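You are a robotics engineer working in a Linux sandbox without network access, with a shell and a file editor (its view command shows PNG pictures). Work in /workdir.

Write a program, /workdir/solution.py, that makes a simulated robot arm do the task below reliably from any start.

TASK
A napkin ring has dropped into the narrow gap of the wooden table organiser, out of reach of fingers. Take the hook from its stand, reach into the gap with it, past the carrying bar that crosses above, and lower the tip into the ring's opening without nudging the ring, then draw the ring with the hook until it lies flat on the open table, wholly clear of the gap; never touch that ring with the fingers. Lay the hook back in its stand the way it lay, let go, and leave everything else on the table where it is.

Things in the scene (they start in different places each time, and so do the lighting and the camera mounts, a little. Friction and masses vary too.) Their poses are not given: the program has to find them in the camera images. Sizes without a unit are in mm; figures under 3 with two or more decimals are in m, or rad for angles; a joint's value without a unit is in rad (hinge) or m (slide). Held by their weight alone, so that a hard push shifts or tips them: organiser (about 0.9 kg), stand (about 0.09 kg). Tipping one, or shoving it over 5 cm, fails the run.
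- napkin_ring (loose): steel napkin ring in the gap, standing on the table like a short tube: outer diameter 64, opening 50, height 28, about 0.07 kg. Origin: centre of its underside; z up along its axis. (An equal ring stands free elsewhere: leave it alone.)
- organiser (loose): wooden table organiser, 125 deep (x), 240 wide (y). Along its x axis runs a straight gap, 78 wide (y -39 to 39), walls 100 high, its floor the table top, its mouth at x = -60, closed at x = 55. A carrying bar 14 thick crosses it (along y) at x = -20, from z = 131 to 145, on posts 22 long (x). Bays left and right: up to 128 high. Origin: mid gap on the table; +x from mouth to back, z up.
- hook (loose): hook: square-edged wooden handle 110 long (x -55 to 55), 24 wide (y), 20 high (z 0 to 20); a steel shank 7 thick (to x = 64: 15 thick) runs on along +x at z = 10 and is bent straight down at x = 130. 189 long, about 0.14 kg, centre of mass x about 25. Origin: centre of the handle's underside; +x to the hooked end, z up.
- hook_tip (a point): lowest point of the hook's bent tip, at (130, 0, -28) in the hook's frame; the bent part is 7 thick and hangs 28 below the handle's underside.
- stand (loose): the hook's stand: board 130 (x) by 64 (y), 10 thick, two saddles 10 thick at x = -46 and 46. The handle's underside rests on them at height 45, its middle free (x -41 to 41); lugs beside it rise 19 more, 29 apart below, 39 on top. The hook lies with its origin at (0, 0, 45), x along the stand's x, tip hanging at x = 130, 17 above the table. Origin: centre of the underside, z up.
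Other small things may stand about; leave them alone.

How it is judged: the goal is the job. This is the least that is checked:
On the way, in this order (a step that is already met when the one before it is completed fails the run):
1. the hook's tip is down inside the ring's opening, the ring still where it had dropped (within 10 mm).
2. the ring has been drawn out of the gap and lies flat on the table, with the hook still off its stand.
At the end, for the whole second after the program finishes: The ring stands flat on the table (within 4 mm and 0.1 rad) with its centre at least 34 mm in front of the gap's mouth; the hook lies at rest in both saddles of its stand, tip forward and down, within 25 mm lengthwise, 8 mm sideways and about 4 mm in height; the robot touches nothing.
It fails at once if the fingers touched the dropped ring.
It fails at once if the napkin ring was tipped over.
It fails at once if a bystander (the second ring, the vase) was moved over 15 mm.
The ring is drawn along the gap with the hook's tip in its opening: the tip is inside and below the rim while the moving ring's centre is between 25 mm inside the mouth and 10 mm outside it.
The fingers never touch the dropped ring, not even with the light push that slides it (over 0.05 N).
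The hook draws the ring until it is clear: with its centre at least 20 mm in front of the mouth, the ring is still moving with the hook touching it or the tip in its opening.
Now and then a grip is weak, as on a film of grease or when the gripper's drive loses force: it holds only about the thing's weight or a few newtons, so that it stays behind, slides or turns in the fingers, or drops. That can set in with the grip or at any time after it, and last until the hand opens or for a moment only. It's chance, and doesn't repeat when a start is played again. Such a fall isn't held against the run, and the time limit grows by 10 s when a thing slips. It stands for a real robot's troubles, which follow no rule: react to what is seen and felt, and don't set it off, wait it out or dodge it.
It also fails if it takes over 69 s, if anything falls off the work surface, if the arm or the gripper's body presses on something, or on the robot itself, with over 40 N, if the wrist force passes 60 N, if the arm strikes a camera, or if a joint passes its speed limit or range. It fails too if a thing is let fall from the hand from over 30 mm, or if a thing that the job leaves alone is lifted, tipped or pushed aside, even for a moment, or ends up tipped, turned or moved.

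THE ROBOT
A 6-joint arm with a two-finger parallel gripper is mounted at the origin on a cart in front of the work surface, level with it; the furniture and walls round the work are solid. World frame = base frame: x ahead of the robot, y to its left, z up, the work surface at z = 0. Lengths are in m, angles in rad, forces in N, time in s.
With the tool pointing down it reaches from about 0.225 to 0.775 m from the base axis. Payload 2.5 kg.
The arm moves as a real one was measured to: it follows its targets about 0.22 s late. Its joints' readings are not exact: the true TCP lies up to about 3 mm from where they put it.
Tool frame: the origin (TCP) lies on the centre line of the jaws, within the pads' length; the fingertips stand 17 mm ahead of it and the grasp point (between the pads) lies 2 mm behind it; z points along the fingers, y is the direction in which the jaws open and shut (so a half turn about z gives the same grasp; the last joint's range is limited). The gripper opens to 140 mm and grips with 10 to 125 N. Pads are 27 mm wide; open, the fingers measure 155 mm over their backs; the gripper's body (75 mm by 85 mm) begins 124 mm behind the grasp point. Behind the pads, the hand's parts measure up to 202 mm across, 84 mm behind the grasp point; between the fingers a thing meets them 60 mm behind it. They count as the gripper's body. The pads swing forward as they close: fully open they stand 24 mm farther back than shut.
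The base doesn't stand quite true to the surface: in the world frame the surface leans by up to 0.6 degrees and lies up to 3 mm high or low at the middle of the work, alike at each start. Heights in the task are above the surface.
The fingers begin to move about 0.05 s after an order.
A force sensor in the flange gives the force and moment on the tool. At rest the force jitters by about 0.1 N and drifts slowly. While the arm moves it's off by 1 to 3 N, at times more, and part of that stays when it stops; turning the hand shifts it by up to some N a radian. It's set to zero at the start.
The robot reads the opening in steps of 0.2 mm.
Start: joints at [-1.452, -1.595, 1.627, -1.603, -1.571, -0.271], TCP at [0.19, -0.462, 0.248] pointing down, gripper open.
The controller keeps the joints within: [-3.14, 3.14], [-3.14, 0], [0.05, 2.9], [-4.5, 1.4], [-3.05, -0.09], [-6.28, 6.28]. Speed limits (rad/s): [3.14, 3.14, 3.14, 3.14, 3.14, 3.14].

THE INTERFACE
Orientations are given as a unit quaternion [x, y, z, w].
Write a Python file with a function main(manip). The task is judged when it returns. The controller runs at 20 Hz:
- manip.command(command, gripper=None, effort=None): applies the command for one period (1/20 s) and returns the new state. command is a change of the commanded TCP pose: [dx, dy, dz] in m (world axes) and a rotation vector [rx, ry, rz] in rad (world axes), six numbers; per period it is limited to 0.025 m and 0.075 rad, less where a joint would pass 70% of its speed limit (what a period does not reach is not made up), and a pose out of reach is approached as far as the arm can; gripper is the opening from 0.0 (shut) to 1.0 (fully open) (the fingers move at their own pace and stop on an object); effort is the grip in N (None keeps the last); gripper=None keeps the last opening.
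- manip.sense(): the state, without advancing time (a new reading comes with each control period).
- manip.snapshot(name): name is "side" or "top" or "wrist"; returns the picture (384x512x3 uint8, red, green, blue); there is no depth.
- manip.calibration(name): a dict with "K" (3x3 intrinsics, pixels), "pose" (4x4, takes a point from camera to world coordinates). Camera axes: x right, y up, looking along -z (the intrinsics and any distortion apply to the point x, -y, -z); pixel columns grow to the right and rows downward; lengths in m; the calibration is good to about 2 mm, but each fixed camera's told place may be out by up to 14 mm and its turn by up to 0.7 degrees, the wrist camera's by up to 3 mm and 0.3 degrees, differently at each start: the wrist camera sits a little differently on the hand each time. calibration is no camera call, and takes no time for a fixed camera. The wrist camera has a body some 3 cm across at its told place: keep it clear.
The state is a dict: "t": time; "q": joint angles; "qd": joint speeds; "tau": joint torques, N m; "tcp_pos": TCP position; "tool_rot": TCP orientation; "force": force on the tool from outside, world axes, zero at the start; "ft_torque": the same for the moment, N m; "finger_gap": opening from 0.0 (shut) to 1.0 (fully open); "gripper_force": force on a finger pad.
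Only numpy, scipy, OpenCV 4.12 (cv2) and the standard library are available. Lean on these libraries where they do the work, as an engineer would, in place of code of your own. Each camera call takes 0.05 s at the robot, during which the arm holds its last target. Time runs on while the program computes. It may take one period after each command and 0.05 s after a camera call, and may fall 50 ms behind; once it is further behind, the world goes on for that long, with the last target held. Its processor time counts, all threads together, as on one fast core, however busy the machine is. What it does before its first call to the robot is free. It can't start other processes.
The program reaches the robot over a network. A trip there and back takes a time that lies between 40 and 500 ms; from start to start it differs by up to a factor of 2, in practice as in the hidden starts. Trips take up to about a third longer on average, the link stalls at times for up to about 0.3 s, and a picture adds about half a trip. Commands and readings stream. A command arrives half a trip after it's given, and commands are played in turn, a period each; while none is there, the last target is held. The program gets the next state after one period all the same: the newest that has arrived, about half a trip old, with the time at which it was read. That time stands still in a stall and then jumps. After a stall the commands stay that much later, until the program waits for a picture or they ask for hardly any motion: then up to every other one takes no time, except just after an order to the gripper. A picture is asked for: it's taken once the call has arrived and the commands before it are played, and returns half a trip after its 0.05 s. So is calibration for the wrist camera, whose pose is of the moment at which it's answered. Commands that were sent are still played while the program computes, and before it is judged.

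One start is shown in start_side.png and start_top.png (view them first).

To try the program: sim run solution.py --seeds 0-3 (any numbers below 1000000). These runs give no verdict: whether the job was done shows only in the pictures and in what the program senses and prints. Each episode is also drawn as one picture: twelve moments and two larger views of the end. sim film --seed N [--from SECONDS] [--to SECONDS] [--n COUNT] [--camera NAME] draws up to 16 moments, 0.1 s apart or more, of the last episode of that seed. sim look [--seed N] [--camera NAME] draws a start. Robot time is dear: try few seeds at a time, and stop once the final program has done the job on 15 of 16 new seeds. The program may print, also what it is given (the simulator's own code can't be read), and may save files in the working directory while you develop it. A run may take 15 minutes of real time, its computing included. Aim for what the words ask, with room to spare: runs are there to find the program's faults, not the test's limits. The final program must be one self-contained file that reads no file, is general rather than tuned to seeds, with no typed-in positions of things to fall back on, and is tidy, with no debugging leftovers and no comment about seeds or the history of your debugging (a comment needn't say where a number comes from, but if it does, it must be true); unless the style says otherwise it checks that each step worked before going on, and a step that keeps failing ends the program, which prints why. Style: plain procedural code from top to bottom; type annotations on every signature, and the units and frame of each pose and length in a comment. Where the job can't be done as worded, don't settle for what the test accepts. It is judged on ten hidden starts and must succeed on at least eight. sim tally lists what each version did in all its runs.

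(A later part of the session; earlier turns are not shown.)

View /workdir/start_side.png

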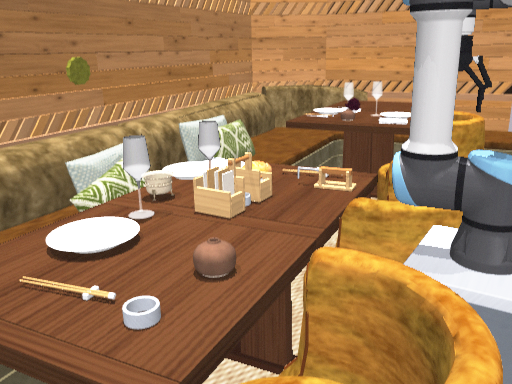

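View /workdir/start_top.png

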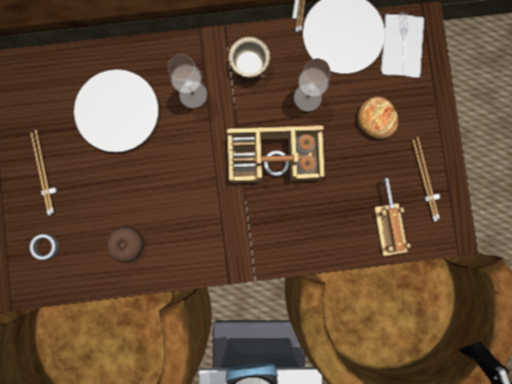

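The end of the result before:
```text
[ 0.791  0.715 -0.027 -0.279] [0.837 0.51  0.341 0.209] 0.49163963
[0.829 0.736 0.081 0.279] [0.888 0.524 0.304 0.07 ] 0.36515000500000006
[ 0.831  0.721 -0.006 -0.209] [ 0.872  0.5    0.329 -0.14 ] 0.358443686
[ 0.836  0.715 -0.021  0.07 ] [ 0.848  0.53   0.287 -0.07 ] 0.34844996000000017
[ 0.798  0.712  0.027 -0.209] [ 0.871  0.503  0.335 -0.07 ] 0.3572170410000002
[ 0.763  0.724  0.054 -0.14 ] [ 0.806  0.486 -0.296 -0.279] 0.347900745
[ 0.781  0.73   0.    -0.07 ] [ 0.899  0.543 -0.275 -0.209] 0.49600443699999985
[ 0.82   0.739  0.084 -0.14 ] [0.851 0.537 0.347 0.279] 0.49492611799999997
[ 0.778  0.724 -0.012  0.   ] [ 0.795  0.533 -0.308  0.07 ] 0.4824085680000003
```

```bash
cd /workdir; cat dev/lib0.py > dev/p1.py; cat >> dev/p1.py <<'E'
def down(yaw): return R.from_euler('z',yaw)*R.from_euler('x',np.pi)
def main(manip):
    s=manip.sense(); cur=[s['tcp_pos'].copy(),R.from_quat(s['tool_rot'])]
    log={'shots':[]}
    def move(p,r,v=0.3,g=None):
        d=np.array(p)-cur[0]; w=(r*cur[1].inv()).as_rotvec()
        n=int(max(np.linalg.norm(d)/v,np.linalg.norm(w)/1.0)*1.5*20)+4
        u=np.linspace(0,1,n+1);u=np.diff(3*u**2-2*u**3)
        for k in u: manip.command(np.r_[d*k,w*k],g)
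        cur[:]=[np.array(p),r]
        for k in range(14): s=manip.command(np.zeros(6))
    def shot(tag,n='wrist'):
        t0=manip.sense()['t'];im=manip.snapshot(n);c=manip.calibration(n);s=manip.sense()
        log['shots'].append((tag,im,c,s));print(tag,t0,s['t'],np.round(s['tcp_pos']-cur[0],4))
        return im,c
    im,c=shot('top','top');shot('side','side');shot('start')
    o,h=coarse(im,c['K'],c['pose']);print(o,h);log['o']=o;log['h']=h
    def at(f,x,z): return [f[1]+x*np.cos(f[3]),f[2]+x*np.sin(f[3]),z]
    move(at(o,-0.10,0.22),down(o[3]));shot('o1')
    move(at(o,-0.04,0.22),down(o[3]));shot('o2')
    move(at(h,0.02,0.22),down(h[3]));shot('h1')
    move(at(h,0.02,0.13),down(h[3]));shot('h2')
    move(at(h,0.02,0.13),down(h[3]),g=0.4);shot('h3')
    move(at(h,0.02,0.13),down(h[3]),g=0.17);shot('h4')
    pickle.dump(log,open(f'dev/p1_{int(o[2]*1000)}.pk','wb'))
E
sim run dev/p1.py --seeds 1,2; ls dev
```

```text
seed 1: ran (14.06 s, 0.29 s of it while the program computed)
  peaks (forces smoothed over 0.04 s; joint_speed as a share of its limit): {'wrist_N': 0.91, 'joint_speed': 0.21}
  printed:
    top 0.0 0.1083 [0. 0. 0.]
    side 0.1083 0.2583 [0. 0. 0.]
    start 0.2583 0.4667 [0. 0. 0.]
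    (0.8319729566574097, np.float64(0.6940000000000004), np.float64(0.06900000000000062), np.float64(0.2792526803190927)) (0.8871330618858337, np.float64(0.4880000000000002), np.float64(0.2970000000000008), np.float64(0.0))
    o1 4.8583 5.0667 [-0. -0. -0.]
    o2 6.2167 6.4333 [-0. -0. -0.]
    h1 8.7333 8.95 [ 0. -0. -0.]
    h2 10.3 10.5083 [-0.  0.  0.]
    h3 11.4083 11.6167 [ 0. -0. -0.]
    h4 12.5167 12.725 [-0.  0. -0.]
seed 2: ran (14.51 s, 0.29 s of it while the program computed)
  peaks (forces smoothed over 0.04 s; joint_speed as a share of its limit): {'wrist_N': 0.87, 'joint_speed': 0.2}
  printed:
    top 0.0 0.1083 [0. 0. 0.]
    side 0.1083 0.2583 [0. 0. 0.]
    start 0.2583 0.4667 [0. 0. 0.]
    (0.8276517391204834, np.float64(0.7090000000000004), np.float64(-0.020999999999999464), np.float64(-0.2792526803190927)) (0.8705572485923767, np.float64(0.4913406175940453), np.float64(0.32887105853360316), np.float64(-0.13962634015954636))
    o1 4.8083 5.0167 [-0. -0. -0.]
    o2 6.2167 6.425 [-0.  0. -0.]
    h1 9.175 9.3833 [ 0. -0.  0.]
    h2 10.7333 10.95 [0. 0. 0.]
    h3 11.85 12.0667 [ 0. -0.  0.]
    h4 12.9667 13.175 [0. 0. 0.]
seed 1 drawn, picture: /workdir/pics/film_3_1.png
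seed 2 drawn, picture: /workdir/pics/film_3_2.png
2 run
lib0.py
m.png
p0.py
p1.py
p1_-20.pk
p1_69.pk
t0.py
```

```bash
cd /workdir; python3 -c "
import cv2,numpy as np,pickle
rows=[]
for f in ('p1_69','p1_-20'):
  L=pickle.load(open(f'dev/{f}.pk','rb'));im=[s[1][...,::-1] for s in L['shots'][3:]]
  rows+=[np.hstack(im[:3]),np.hstack(im[3:])]
cv2.imwrite('dev/m.png',np.vstack(rows))"
```

View /workdir/dev/m.png

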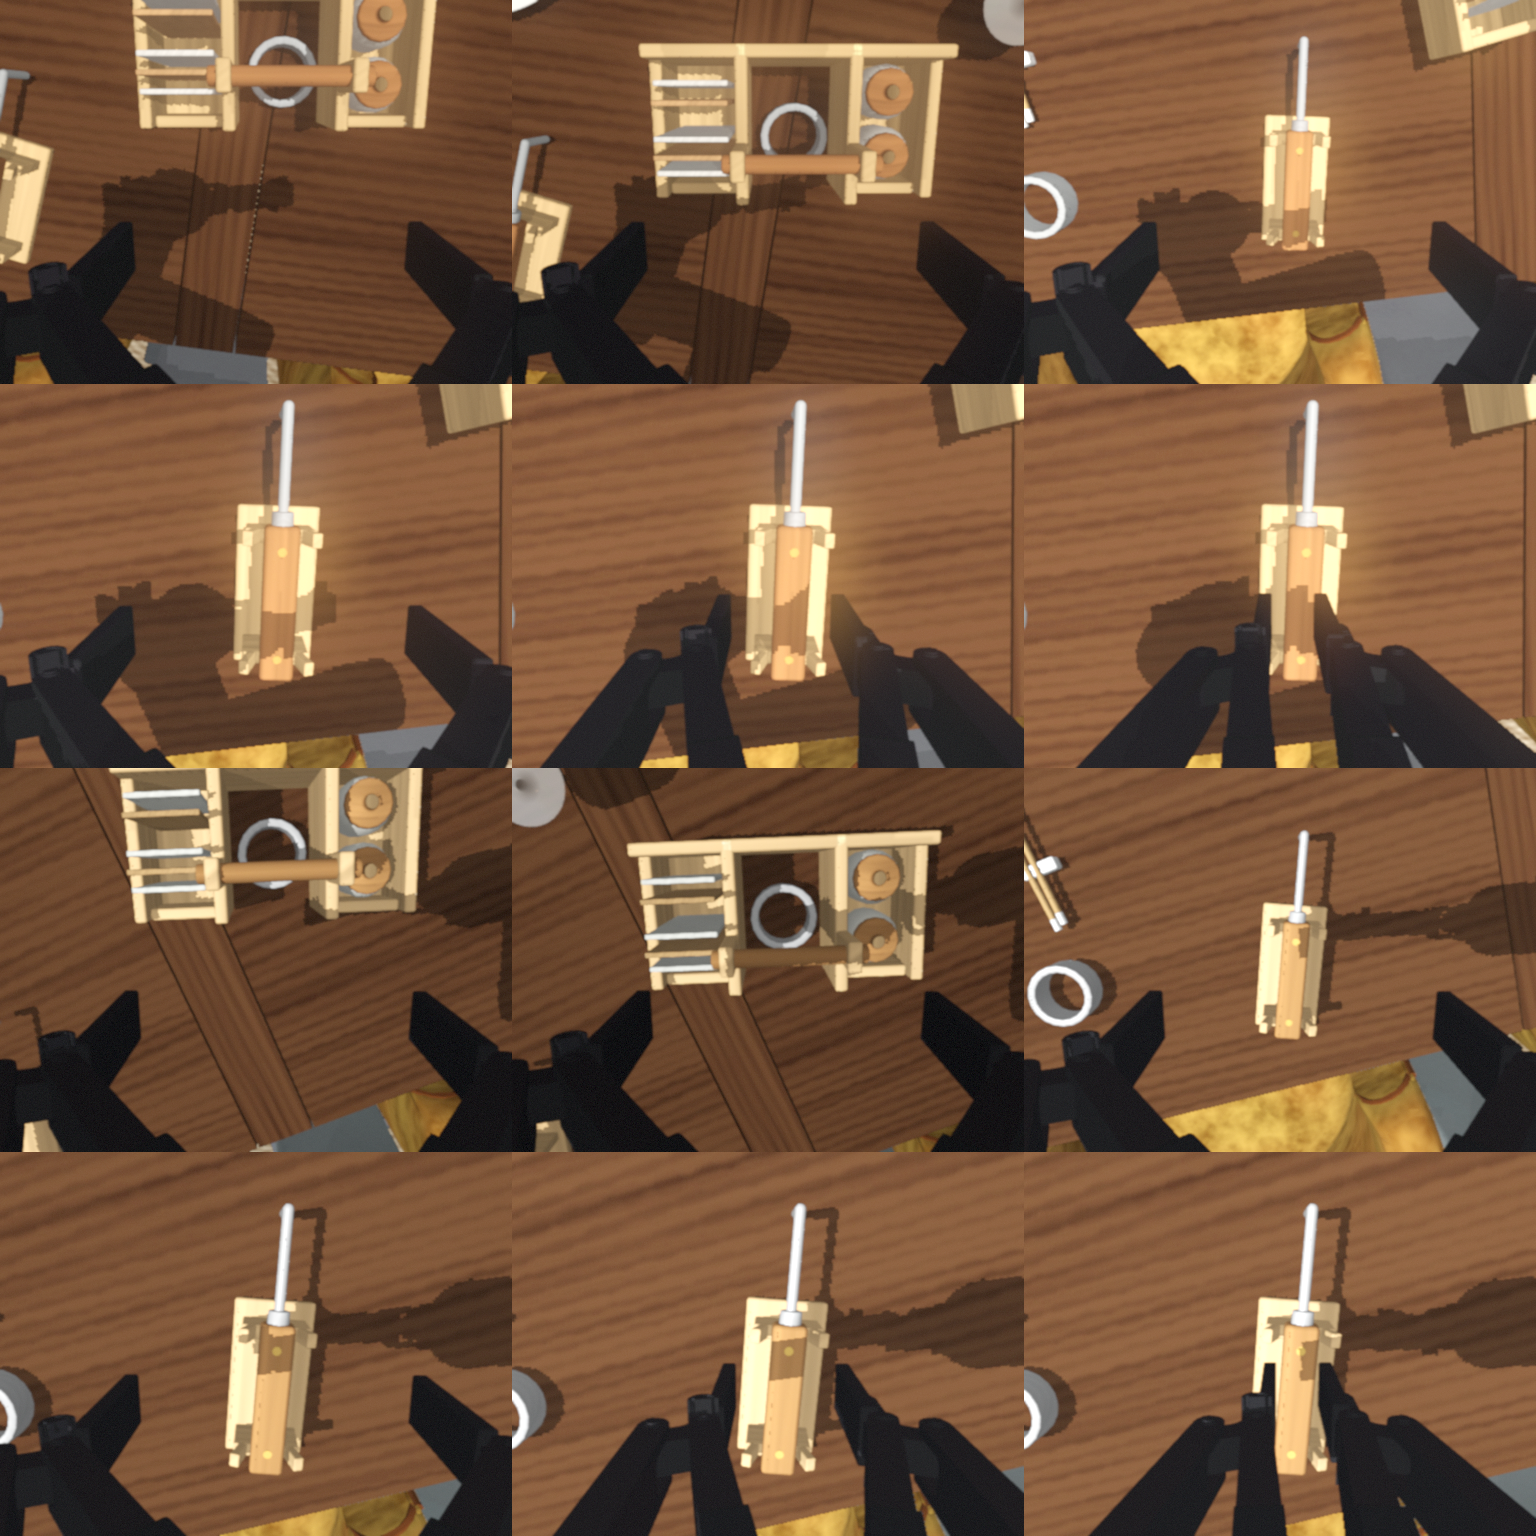

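```bash
cd /workdir; python3 -c "
import cv2,numpy as np,pickle
rows=[]
for f in ('p1_69','p1_-20'):
  L=pickle.load(open(f'dev/{f}.pk','rb'));im=[s[1][...,::-1] for s in L['shots'][3:]]
  a=cv2.resize(im[1][20:245,100:460],None,fx=3.6,fy=3.6,interpolation=cv2.INTER_CUBIC)
  b=im[3][0:335,210:340];b=cv2.resize(b,(int(130*810/335),810),interpolation=cv2.INTER_CUBIC)
  rows+=[np.hstack([a,b])]
cv2.imwrite('dev/m.png',np.vstack(rows))"
```

View /workdir/dev/m.png

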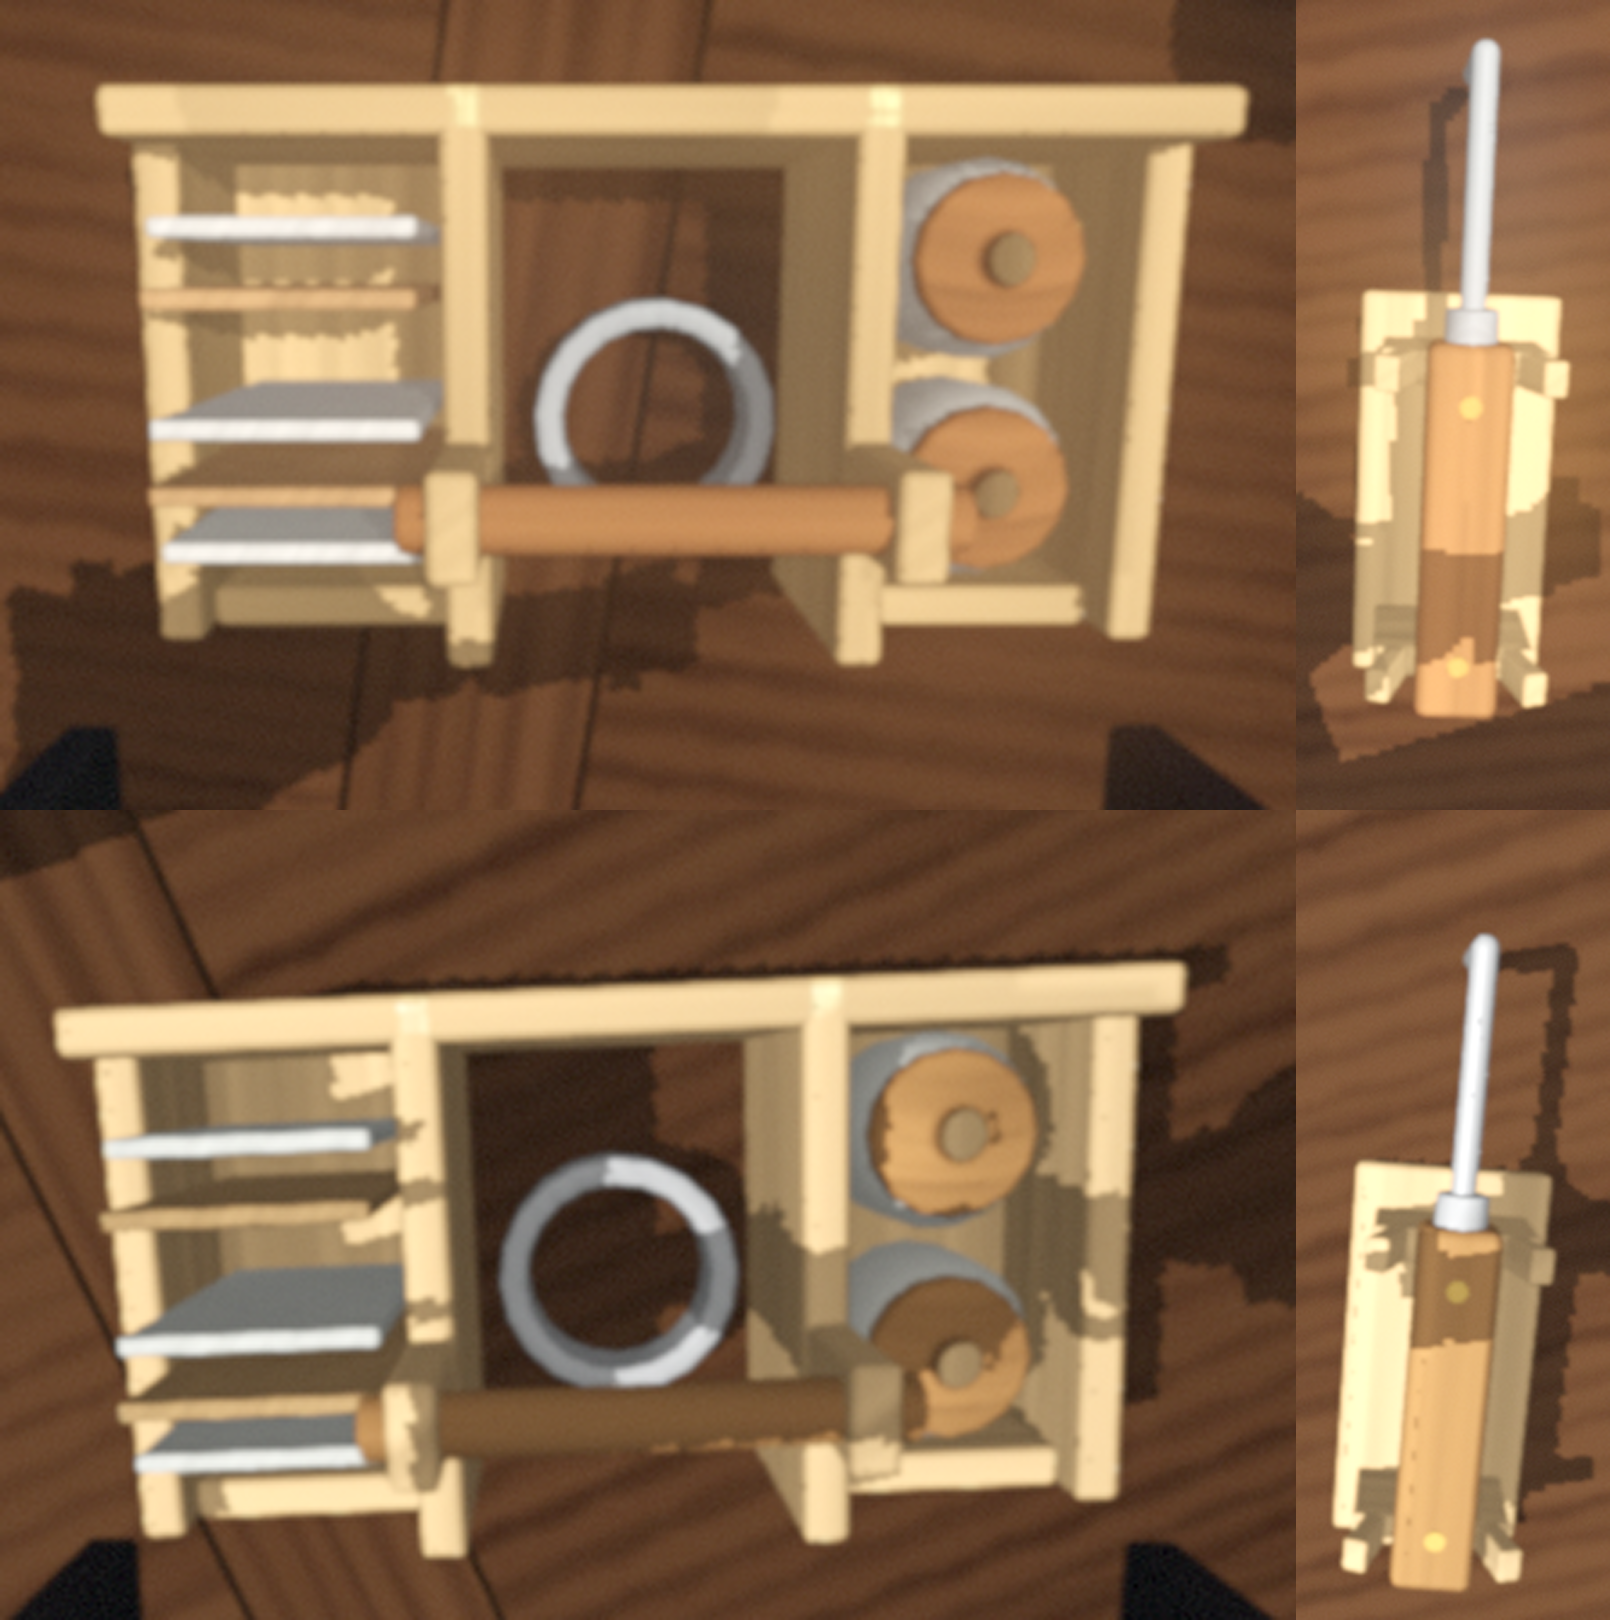

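```bash
cd /workdir; python3 -c "
import cv2,numpy as np,pickle
rows=[]
for f in ('p1_69','p1_-20'):
  L=pickle.load(open(f'dev/{f}.pk','rb'))
  for k in (4,8):
    im=L['shots'][k][1]; a=np.log(cv2.GaussianBlur(im.astype(np.float32),(0,0),0.7)+8)
    g=a[...,1]-a[...,0];b=a[...,2]-a[...,0];y=a[...,1]-a[...,2]
    rows.append(np.hstack([np.clip((g+0.6)*400,0,255),np.clip((b+1)*230,0,255),np.clip(y*380,0,255)]))
cv2.imwrite('dev/m.png',np.vstack(rows).astype(np.uint8))"
```

View /workdir/dev/m.png

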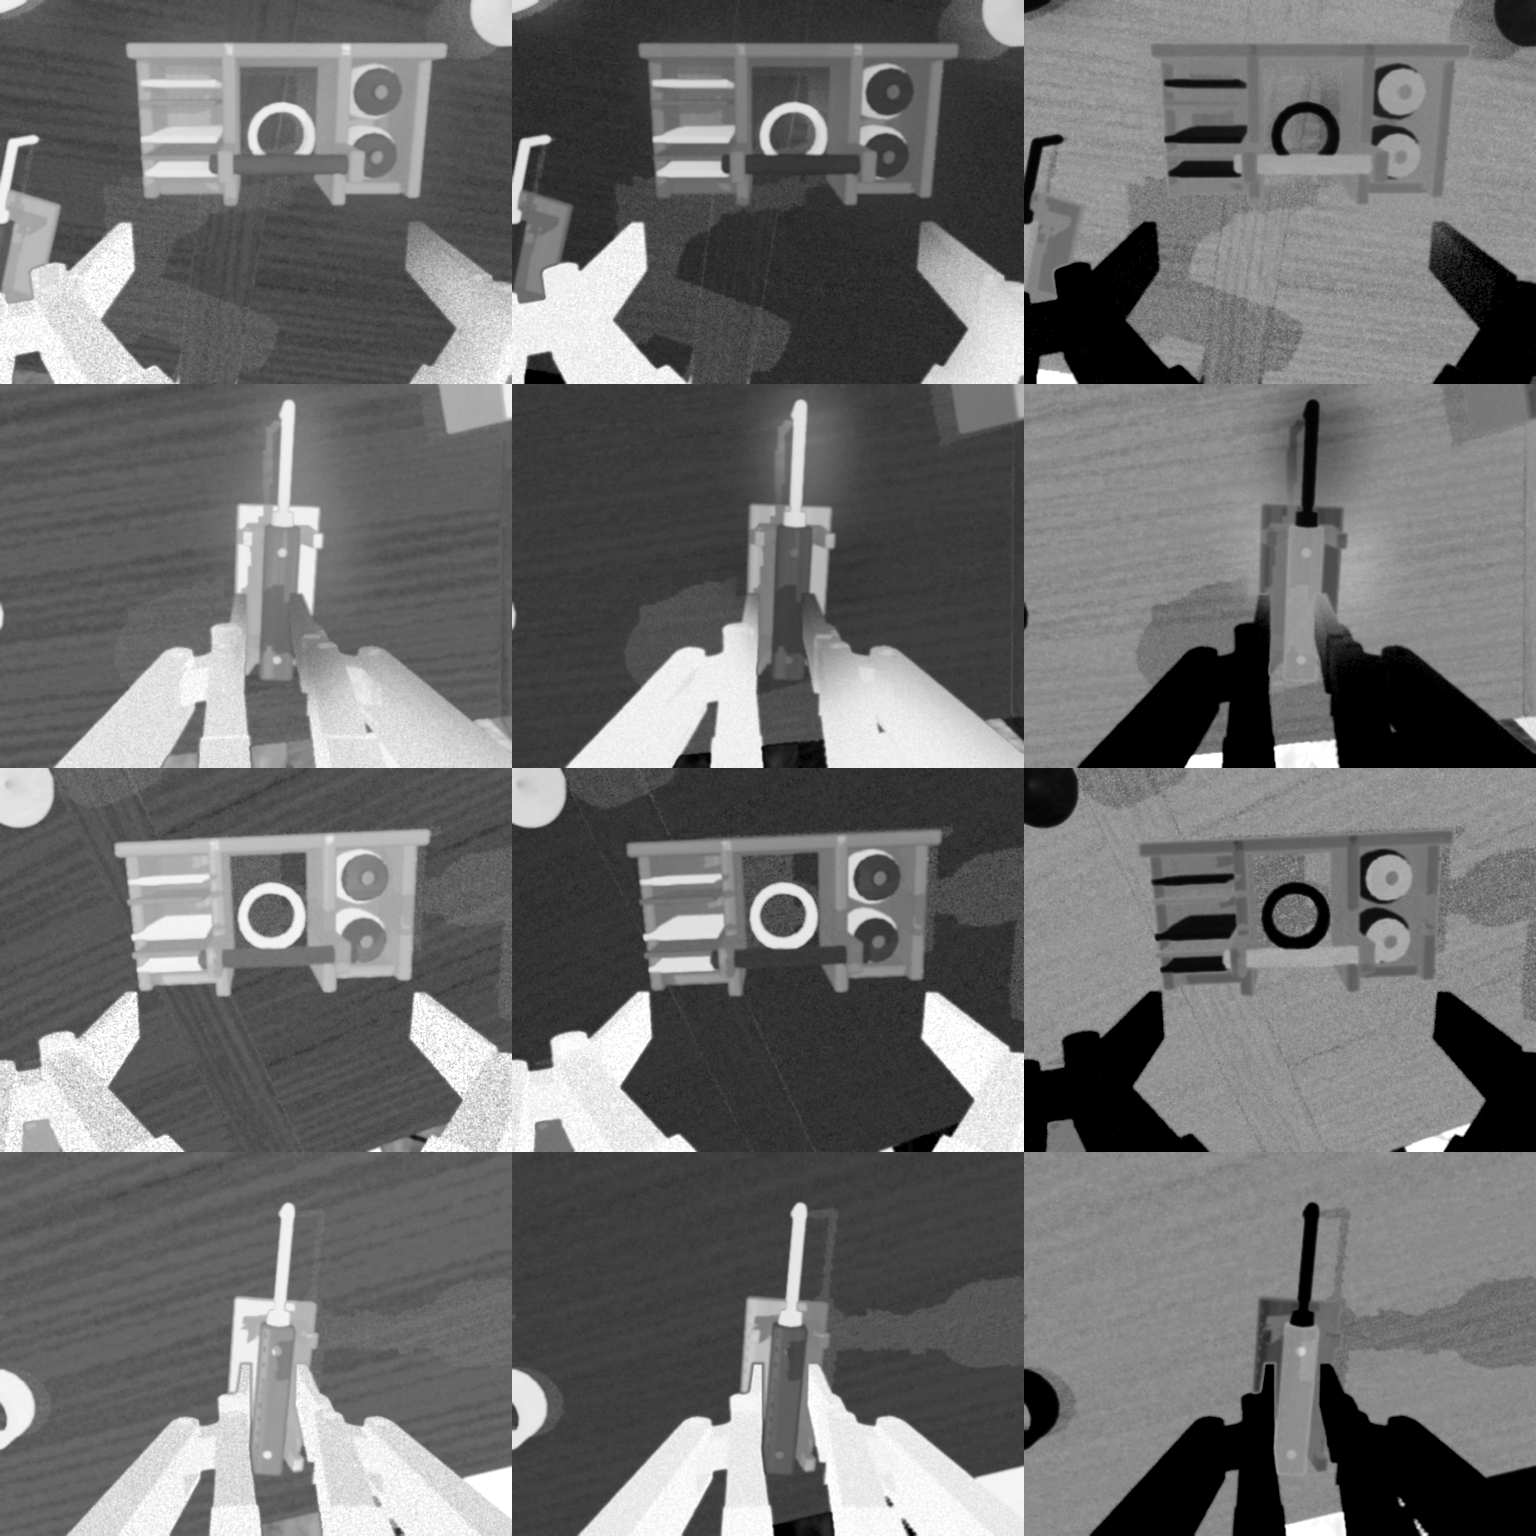

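```bash
cd /workdir; cat > dev/vis.py <<'E'
import itertools
from typing import Any, Callable
import cv2
import numpy as np
from scipy.optimize import least_squares
from scipy.spatial.transform import Rotation
Array=np.ndarray
STEEL,YELLOW,DARK=0,1,2
X,Y,Z=np.eye(3)
def pose_of(x=0.,y=0.,z=0.,roll=0.,pitch=0.,yaw=0.):
    return poses_of(np.array([[x,y,z,roll,pitch,yaw]]))[0]
def poses_of(v):
    p=np.tile(np.eye(4),(len(v),1,1));p[:,:3,:3]=Rotation.from_euler('xyz',v[:,3:]).as_matrix();p[:,:3,3]=v[:,:3];return p
def apply(p,pts): return pts@p[:3,:3].T+p[:3,3]
inv=np.linalg.inv
def unit(v): return v/np.linalg.norm(v,axis=-1,keepdims=True)
def features(im):
    r,g,b=cv2.split(im.astype(np.float32))
    return cv2.GaussianBlur(cv2.merge([(b-0.5*r)/60,(g-0.68*r)/30,-r/60]),(0,0),0.6)
def project(K,c):
    return np.stack([K[0,2]-K[0,0]*c[...,0]/c[...,2],K[1,2]+K[1,1]*c[...,1]/c[...,2]],-1)
def sample(maps,uv,ch):
    uv=uv.astype(np.float32)
    v=cv2.remap(maps,uv,None,cv2.INTER_LINEAR,borderMode=cv2.BORDER_REPLICATE)
    return v[:,np.arange(len(ch)),ch]
def edge(a,b,n,count,ch):
    p=np.linspace(a,b,count)*1e-3
    return np.column_stack([p,np.tile(n,(count,1)),np.full(count,ch)])
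def arc(c,r,u,v,ang,ch):
    n=np.outer(np.cos(ang),u)+np.outer(np.sin(ang),v)
    return np.column_stack([(np.array(c)+r*n)*1e-3,n,np.full(len(n),ch)])
def rod(a,b,r,count,eye):
    a,b=np.array(a,float),np.array(b,float)
    n=unit(np.cross(b-a,eye*1e3-a))
    return np.vstack([edge(a+s*r*n,b+s*r*n,s*n,count,STEEL) for s in (1,-1)])
RIV=[36,-40];RR=3
def hook_outline(eye):
    up=unit((eye*1e3-(55,0,10))*(0,1,1));side=np.cross(up,X)
    parts=[rod((70,0,10),(122,0,10),3.5,9,eye),rod((58,0,10),(61,0,10),7.5,2,eye)]
    j=arc((55,0,10),7.5,up,side,np.linspace(-.7,.7,7),STEEL);j[:,3:6]=-X;parts.append(j)
    if abs(up[1])>0.7:
        parts.append(rod((130,0,0),(130,0,-22),3.5,7,eye))
    else:
        ahead=unit(np.cross(side,eye*1e3-(130,0,10)))
        parts.append(arc((130,0,10),3.5,ahead,side,np.linspace(-.5,.5,7),STEEL))
        parts+=[arc((x,0,20.5),RR,X,Y,np.arange(8)*np.pi/4,YELLOW) for x in RIV]
    return np.vstack(parts)
def organiser_outline(eye):
    parts=[edge((65,-115,100),(65,115,100),X,24,YELLOW),edge((55,-30,0),(55,30,0),-X,6,YELLOW)]
    for s in (1,-1):
        parts+=[edge((57,120*s,100),(63,120*s,100),s*Y,4,YELLOW),edge((10,39*s,0),(50,39*s,0),-s*Y,8,YELLOW),edge((-60,42*s,100),(-60,46*s,100),-X,4,YELLOW)]
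    return np.vstack(parts)
def stand_outline(eye):
    return np.vstack([edge((65,-29,10),(65,29,10),X,14,YELLOW)]+[edge((-40,32*s,10),(62,32*s,10),s*Y,18,YELLOW) for s in (1,-1)])
def ring_outline(eye):
    ang=np.arange(32)*np.pi/16
    o=arc((0,0,28),32,X,Y,ang,STEEL);i=arc((0,0,28),25,X,Y,ang,STEEL);i[:,3:6]*=-1
    a=np.vstack([o,i]);a[np.sum((eye-a[:,:3])*a[:,3:6],1)>0,2]=0
    return a
def finger_outline(eye):
    return np.vstack([np.vstack([edge((10,70*s,-7),(-10,70*s,-7),-s*Y,10,DARK),edge((13.5,71.5*s,-7),(13.5,74.5*s,-7),X,4,DARK)]) for s in (1,-1)])
def search(view,outline,pose,grid):
    maps,K,cam=view
    e=outline(apply(inv(pose),cam[:3,3]))
    pts=np.vstack([e[:,:3]-0.003*e[:,3:6],e[:,:3]+0.003*e[:,3:6]]);ch=np.tile(e[:,6],2).astype(int)
    maps=np.clip(maps,0,1)
    best=[]
    for part in np.array_split(grid,1+len(grid)//4000):
        T=(inv(cam)@part).astype(np.float32)
        c=pts.astype(np.float32)@T[:,:3,:3].transpose(0,2,1)+T[:,None,:3,3]
        v=sample(maps,project(K,c),ch)
        best.append(np.mean(v[:,:len(e)]-v[:,len(e):],1))
    s=np.concatenate(best)
    return grid[s.argmax()],s.max()
def offsets(*spans):
    return poses_of(np.array(list(itertools.product(*[np.linspace(-h,h,2*round(h/st)+1) for h,st in spans]))))
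def fit(view,outline,pose,slack,reaches=(7,4,2.5),dbg=None):
    maps,K,cam=view
    start=inv(cam)@pose;d=np.zeros(6);slack=np.array(slack)
    def at(d): return start@pose_of(*(d*slack))
    for reach in reaches:
        T=at(d);e=outline(inv(T)[:3,3])
        uv=project(K,apply(T,e[:,:3]));n=unit(project(K,apply(T,e[:,:3]+1e-3*e[:,3:6]))-uv)
        s=np.arange(-reach-1,reach+1.01,0.25)
        prof=sample(maps,uv+s[:,None,None]*n,e[:,6].astype(int))
        fall=prof[:-8]-prof[8:];s=s[4:-4]
        k=fall.argmax(0);peak=fall.max(0)
        w=np.clip(fall-0.7*peak,0,None)*(np.abs(s[:,None]-s[k])<=1.5)
        shift=(w*s[:,None]).sum(0)/(w.sum(0)+1e-9)
        ok=(peak>0.15)&(k>0)&(k<len(s)-1)&np.all((uv>2)&(uv<np.array(maps.shape[1::-1])-3),1)
        tgt=uv+shift[:,None]*n
        def res(d): return np.r_[np.sum((project(K,apply(at(d),e[ok,:3]))-tgt[ok])*n[ok],1),0.5*d]
        sol=least_squares(res,d,loss='soft_l1',f_scale=0.4,max_nfev=8);d=sol.x
    r=np.full(len(e),np.nan);r[ok]=sol.fun[:-6]
    if dbg is not None: dbg.append((project(K,apply(at(d),e[:,:3])),r))
    return cam@at(d),np.mean(np.abs(r)<1.2)
def six(p): return np.r_[p[:3,3]*1e3,np.degrees(Rotation.from_matrix(p[:3,:3]).as_euler('xyz'))].round(1)
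def draw(im,dbg,f=3):
    o=cv2.resize(im[...,::-1],None,fx=f,fy=f,interpolation=cv2.INTER_CUBIC)
    for uv,r in dbg:
        for p,q in zip(uv,r): cv2.circle(o,tuple(np.round((p+.5)*f-.5).astype(int).tolist()),2,(0,200,0) if abs(q)<1.2 else (0,0,255) if q==q else (255,0,0),-1)
    return o
E
cat > dev/t1.py <<'E'
from vis import *
import pickle,time
np.set_printoptions(precision=2,suppress=True,linewidth=170)
out=[]
for f in ('p1_69','p1_-20'):
    L=pickle.load(open(f'dev/{f}.pk','rb'));o,h=L['o'],L['h'];row=[]
    for tag,im,c,s in L['shots'][2:7]:
        v=(features(im),c['K'],c['pose']);T=np.eye(4);T[:3,:3]=Rotation.from_quat(s['tool_rot']).as_matrix();T[:3,3]=s['tcp_pos']
        dbg=[]
        p,q=fit(v,finger_outline,T,[.005,.005,.005,0,0,0],(12,4,2.5),dbg);print(tag,'fing',six(inv(T)@p),q,six(inv(T)@c['pose']),c['K'][:2].ravel())
        t=time.process_time()
        if tag=='o2':
            g=pose_of(o[1],o[2],0,0,0,o[3]);p,sc=search(v,organiser_outline,g,g@offsets((.036,.004),(.036,.004),(0,1),(0,1),(0,1),(.09,.03)))
            p,q=fit(v,organiser_outline,p,[.01,.01,.01,.005,.005,.1],dbg=dbg);print(' org',six(g),six(p),sc,q,time.process_time()-t,dbg[-1][1])
            r,sc=search(v,ring_outline,p,p@offsets((.036,.003),(.009,.003),(0,1),(0,1),(0,1),(0,1)))
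            r,q=fit(v,ring_outline,r,[.01,.01,.0,0,0,0],dbg=dbg);print(' ring',six(inv(p)@r),sc,q,dbg[-1][1])
        if tag in('h1','h2'):
            g=pose_of(h[1],h[2],.045,0,0,h[3]);p,sc=search(v,hook_outline,g,g@offsets((.036,.003),(.036,.003),(0,1),(0,1),(0,1),(.12,.03)))
            p,q=fit(v,hook_outline,p,[.01,.01,.01,0,.001,.1],dbg=dbg);print(' hook',six(g),six(p),sc,q,time.process_time()-t,dbg[-1][1])
            p,q=fit(v,stand_outline,p@pose_of(z=-.045),[.01,.01,.01,0,0,.1],dbg=dbg);print(' stand',six(p),q,dbg[-1][1])
        if tag=='o2': row.append(draw(im,dbg)[:1000,280:1400])
        if tag=='h2': row.append(draw(im,dbg)[:1000,620:1050])
    out.append(np.hstack(row))
cv2.imwrite('dev/m.png',np.vstack(out))
E
python3 dev/t1.py
```

View /workdir/dev/m.png

```text
start fing [-2.1 -2.4 -0.8 -0.   0.   0. ] 1.0 [  74.3  -10.  -205.8  167.    -0.    89.9] [409.65   0.   254.78   0.   409.65 188.52]
o1 fing [-2.1 -2.4 -0.3  0.   0.  -0. ] 1.0 [  74.3  -10.  -205.8  167.    -0.    89.9] [409.65   0.   254.78   0.   409.65 188.52]
o2 fing [-2.  -2.4 -0.3  0.   0.   0. ] 1.0 [  74.3  -10.  -205.8  167.    -0.    89.9] [409.65   0.   254.78   0.   409.65 188.52]
 org [694.  69.   0.   0.   0.  16.] [703.5  58.    2.3   0.3   0.1  16.1] 0.81077576 1.0 0.06004433900000006 [ 0.    0.05  0.09  0.05 -0.04 -0.04 -0.04  0.15  0.01 -0.03 -0.06  0.07  0.05  0.    0.01 -0.07 -0.11 -0.01 -0.02 -0.01 -0.07 -0.12 -0.09 -0.07  0.07 -0.04 -0.44  0.1
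 -0.03  0.1   0.26  0.11 -0.17  0.01  0.29  0.17 -0.03 -0.03 -0.01  0.08 -0.08  0.19 -0.11 -0.28 -0.47 -0.35  0.03  0.01  0.08  0.13  0.04  0.13 -0.05 -0.09  0.11  0.27
  0.44 -0.08  0.18  0.18  0.19  0.21]
 ring [-12.4  -2.4  -0.   -0.    0.   -0. ] 0.6948392 0.71875 [-0.    0.09  0.41  0.21  0.37  0.36  0.08 -0.1  -0.32 -0.26  0.36  1.5    nan   nan   nan   nan   nan   nan   nan   nan   nan  1.65  0.36  0.55  0.47  0.29  0.19 -0.12
  0.23 -0.33 -0.56 -0.36 -0.12 -0.17 -0.25 -0.12 -0.25 -0.35 -0.3  -0.52 -0.71 -0.54 -0.18 -0.07 -0.23   nan   nan   nan   nan   nan   nan   nan -0.71 -0.53 -0.42 -0.46
 -0.42 -0.34 -0.36  0.54  0.34 -0.09 -0.16 -0.12]
h1 fing [-2.1 -2.3 -0.3 -0.   0.  -0. ] 1.0 [  74.3  -10.  -205.8  167.    -0.    89.9] [409.65   0.   254.78   0.   409.65 188.52]
 hook [488. 297.  45.   0.   0.   0.] [496.9 290.4  46.8  -0.   -0.   -1.9] 0.7095931 0.8076923076923077 0.06761910199999988 [-0.39 -0.47 -0.54 -0.39 -0.74 -0.46 -0.53 -0.62 -0.44 -0.35 -0.46 -0.37 -0.37 -0.49 -0.37 -0.35 -0.47 -0.4   1.25  1.26  0.31  0.35 -1.46 -1.54 -1.61 -1.67 -1.61 -1.45
 -1.3  -0.12 -0.08 -0.04 -0.1  -0.1  -0.11 -0.17 -0.92 -0.56  0.37  1.11  1.3   1.01  0.49 -0.67 -0.16  0.02  0.22 -0.02  0.13  0.11  0.04  0.02]
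 stand [495.9 290.8   0.9  -0.   -0.   -1.9] 0.94 [ 0.27  0.2   0.04 -0.12 -0.01  0.26   nan  0.01 -0.46 -0.34 -0.04  0.    0.09 -0.02 -0.55 -0.52  0.09 -0.14 -0.18  0.31  0.28  0.19  0.11 -0.03 -0.05  0.08  0.29 -0.22
 -0.32  0.09  0.08  0.12 -0.23 -0.13 -0.38 -0.22 -0.19 -0.25  0.23  0.38  0.03  0.32  0.51  0.04  0.4  -1.53 -1.63  0.44  0.04  0.21]
h2 fing [-2.  -2.3 -0.3 -0.   0.   0. ] 1.0 [  74.3  -10.  -205.8  167.    -0.    89.9] [409.65   0.   254.78   0.   409.65 188.52]
 hook [488. 297.  45.   0.   0.   0.] [497.2 290.3  47.5   0.   -0.   -2. ] 0.718789 0.75 0.068406258 [-0.45 -0.35 -0.46 -0.31 -0.55 -0.29 -0.52 -0.29 -0.5  -0.27 -0.33 -0.27 -0.31 -0.31 -0.31 -0.36 -0.36 -0.69  1.33  1.39  0.4   0.39 -1.69 -1.72 -1.77 -1.87 -1.75 -1.73
 -1.64 -0.16 -0.09 -0.06 -0.05 -0.07 -0.13 -0.17 -1.44 -0.79  0.53  1.39  1.72  1.34  0.52 -0.8   0.26 -0.08  0.36  0.36  0.22  0.37  0.05  0.23]
 stand [496.4 290.9   2.1   0.   -0.   -2. ] 0.92 [ 0.26  0.22  0.06  0.08  0.15   nan   nan  0.18 -0.66 -0.68  0.13 -0.12 -0.03 -0.16 -0.25 -0.23 -0.26 -0.1  -0.34  0.09  0.26  0.04 -0.01 -0.11 -0.    0.29  0.19 -0.17
 -0.33  0.18  0.44  0.23  0.   -0.52 -0.35 -0.45 -0.23 -0.36 -0.04 -0.14  0.27 -0.06  0.28  0.03  0.61   nan   nan  0.17  0.5   0.17]
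start fing [-2.9  0.3 -0.1 -0.   0.   0. ] 1.0 [  74.3  -10.  -205.8  167.    -0.    89.9] [409.65   0.   254.78   0.   409.65 188.52]
o1 fing [-3.   0.3  0.3  0.   0.  -0. ] 1.0 [  74.3  -10.  -205.8  167.    -0.    89.9] [409.65   0.   254.78   0.   409.65 188.52]
o2 fing [-2.9  0.3  0.3 -0.   0.   0. ] 1.0 [  74.3  -10.  -205.8  167.    -0.    89.9] [409.65   0.   254.78   0.   409.65 188.52]
 org [709. -21.   0.   0.   0. -16.] [698.8 -23.1   0.2   0.   -1.5 -13.6] 0.89512575 0.9354838709677419 0.03713962599999987 [-0.11 -0.02 -0.17  0.02 -0.13  0.02 -0.2   0.14 -0.13 -0.07 -0.01 -0.16  0.06 -0.13  0.06 -0.15 -0.01 -0.24 -0.06 -0.14 -0.1   0.03 -0.09  0.05  0.39  0.59  0.41  0.62
  0.36  0.38  0.27  0.19  0.41  0.56 -0.2  -0.02 -0.23 -0.22 -0.22 -0.18 -0.12 -0.36 -1.28 -1.12 -1.06 -1.04  0.42  0.42  0.53  0.38 -0.08 -0.15 -0.12 -0.22 -0.25 -0.19
 -0.07 -0.11 -1.1  -1.3  -1.43 -1.26]
 ring [-9.2 -1.  -0.  -0.   0.   0. ] 0.95578086 0.953125 [ 0.75  0.47  0.18  0.25  0.34 -0.11 -0.1  -0.39 -0.45 -0.01  0.03  0.01  0.29  0.16  0.53  1.83  1.98  1.61  0.17  0.01  0.22 -0.31  0.04  0.06 -0.24 -0.1  -0.56 -0.73
 -0.41  0.08  0.34  0.73  0.05  0.19  0.29  0.2  -0.01 -0.13 -0.34 -0.57 -0.21 -0.07  0.24  0.21  0.07  0.12 -0.01 -0.01  0.22 -0.   -0.01  0.26 -0.05  0.03 -0.22 -0.35
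  0.14 -0.13 -0.45 -0.82 -0.49 -0.   -0.14 -0.  ]
h1 fing [-3.   0.3  0.2 -0.   0.   0. ] 1.0 [  74.3  -10.  -205.8  167.    -0.    89.9] [409.65   0.   254.78   0.   409.65 188.52]
 hook [491.3 328.9  45.    0.    0.   -8. ] [479.2 328.6  46.4   0.   -0.  -12.2] 0.67402774 0.8461538461538461 0.05094782799999997 [-0.28 -0.38 -0.43 -0.44 -0.37 -0.47 -0.47 -0.52 -0.46 -0.42 -0.71 -0.47 -0.6  -0.6  -0.42 -0.54 -0.53 -0.42  0.35  0.67  0.19  1.   -1.37 -1.45 -1.58 -1.77 -1.64 -1.56
 -1.51 -0.17 -0.14 -0.14 -0.11 -0.06 -0.04 -0.04 -1.01 -0.64  0.43  1.1   1.33  1.09  0.06 -0.97  0.04 -0.01  0.23  0.25  0.17  0.2   0.19  0.17]
 stand [479.1 329.1   6.8   0.   -0.  -12.3] 0.96 [-0.43 -0.49 -0.54 -0.4   0.02  0.09   nan  0.82  0.03  0.21  0.15  0.04  0.21  0.18 -0.1   0.05 -0.02 -0.14  0.09 -0.04 -0.19  0.11 -0.07  0.06  0.04 -0.07  0.13 -0.09
  0.11  0.02 -0.13  0.14  0.01  0.14 -0.03  0.06  0.11  0.04  0.13  0.06  0.14 -0.04  0.08  0.02 -0.69 -1.55 -0.4   0.21  0.06  0.04]
h2 fing [-3.   0.3  0.2 -0.   0.   0. ] 1.0 [  74.3  -10.  -205.8  167.    -0.    89.9] [409.65   0.   254.78   0.   409.65 188.52]
 hook [491.3 328.9  45.    0.    0.   -8. ] [479.5 328.8  47.2  -0.   -0.  -12.2] 0.7624484 0.8461538461538461 0.04727842500000001 [ 0.13 -0.53 -0.48 -0.42 -0.63 -0.52 -0.45 -0.59 -0.5  -0.19 -0.44 -0.36 -0.39 -0.43 -0.46 -0.48 -0.43 -0.37  0.2   0.3  -0.01  0.97 -1.67 -1.79 -1.98 -2.   -1.84 -1.83
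 -1.7  -0.1  -0.05 -0.04 -0.03 -0.12 -0.21 -0.17 -1.57 -0.76  0.24  1.03  1.2   0.79 -0.1  -1.14  0.12  0.15  0.1   0.37  0.47  0.27  0.27  0.19]
 stand [479.4 329.2   4.6   0.   -0.  -12.2] 0.92 [-0.32 -0.75 -0.47 -0.51  0.09   nan   nan  1.   -0.09  0.27 -0.06  0.17  0.56  0.25 -0.22 -0.27 -0.14  0.17 -0.24  0.12  0.03  0.08  0.08 -0.22  0.17 -0.11  0.2  -0.04
  0.11 -0.    0.09  0.07  0.06 -0.03 -0.03  0.15  0.01  0.13  0.04  0.   -0.11 -0.23  0.07  0.07   nan   nan -0.29  0.09  0.01  0.01]
```

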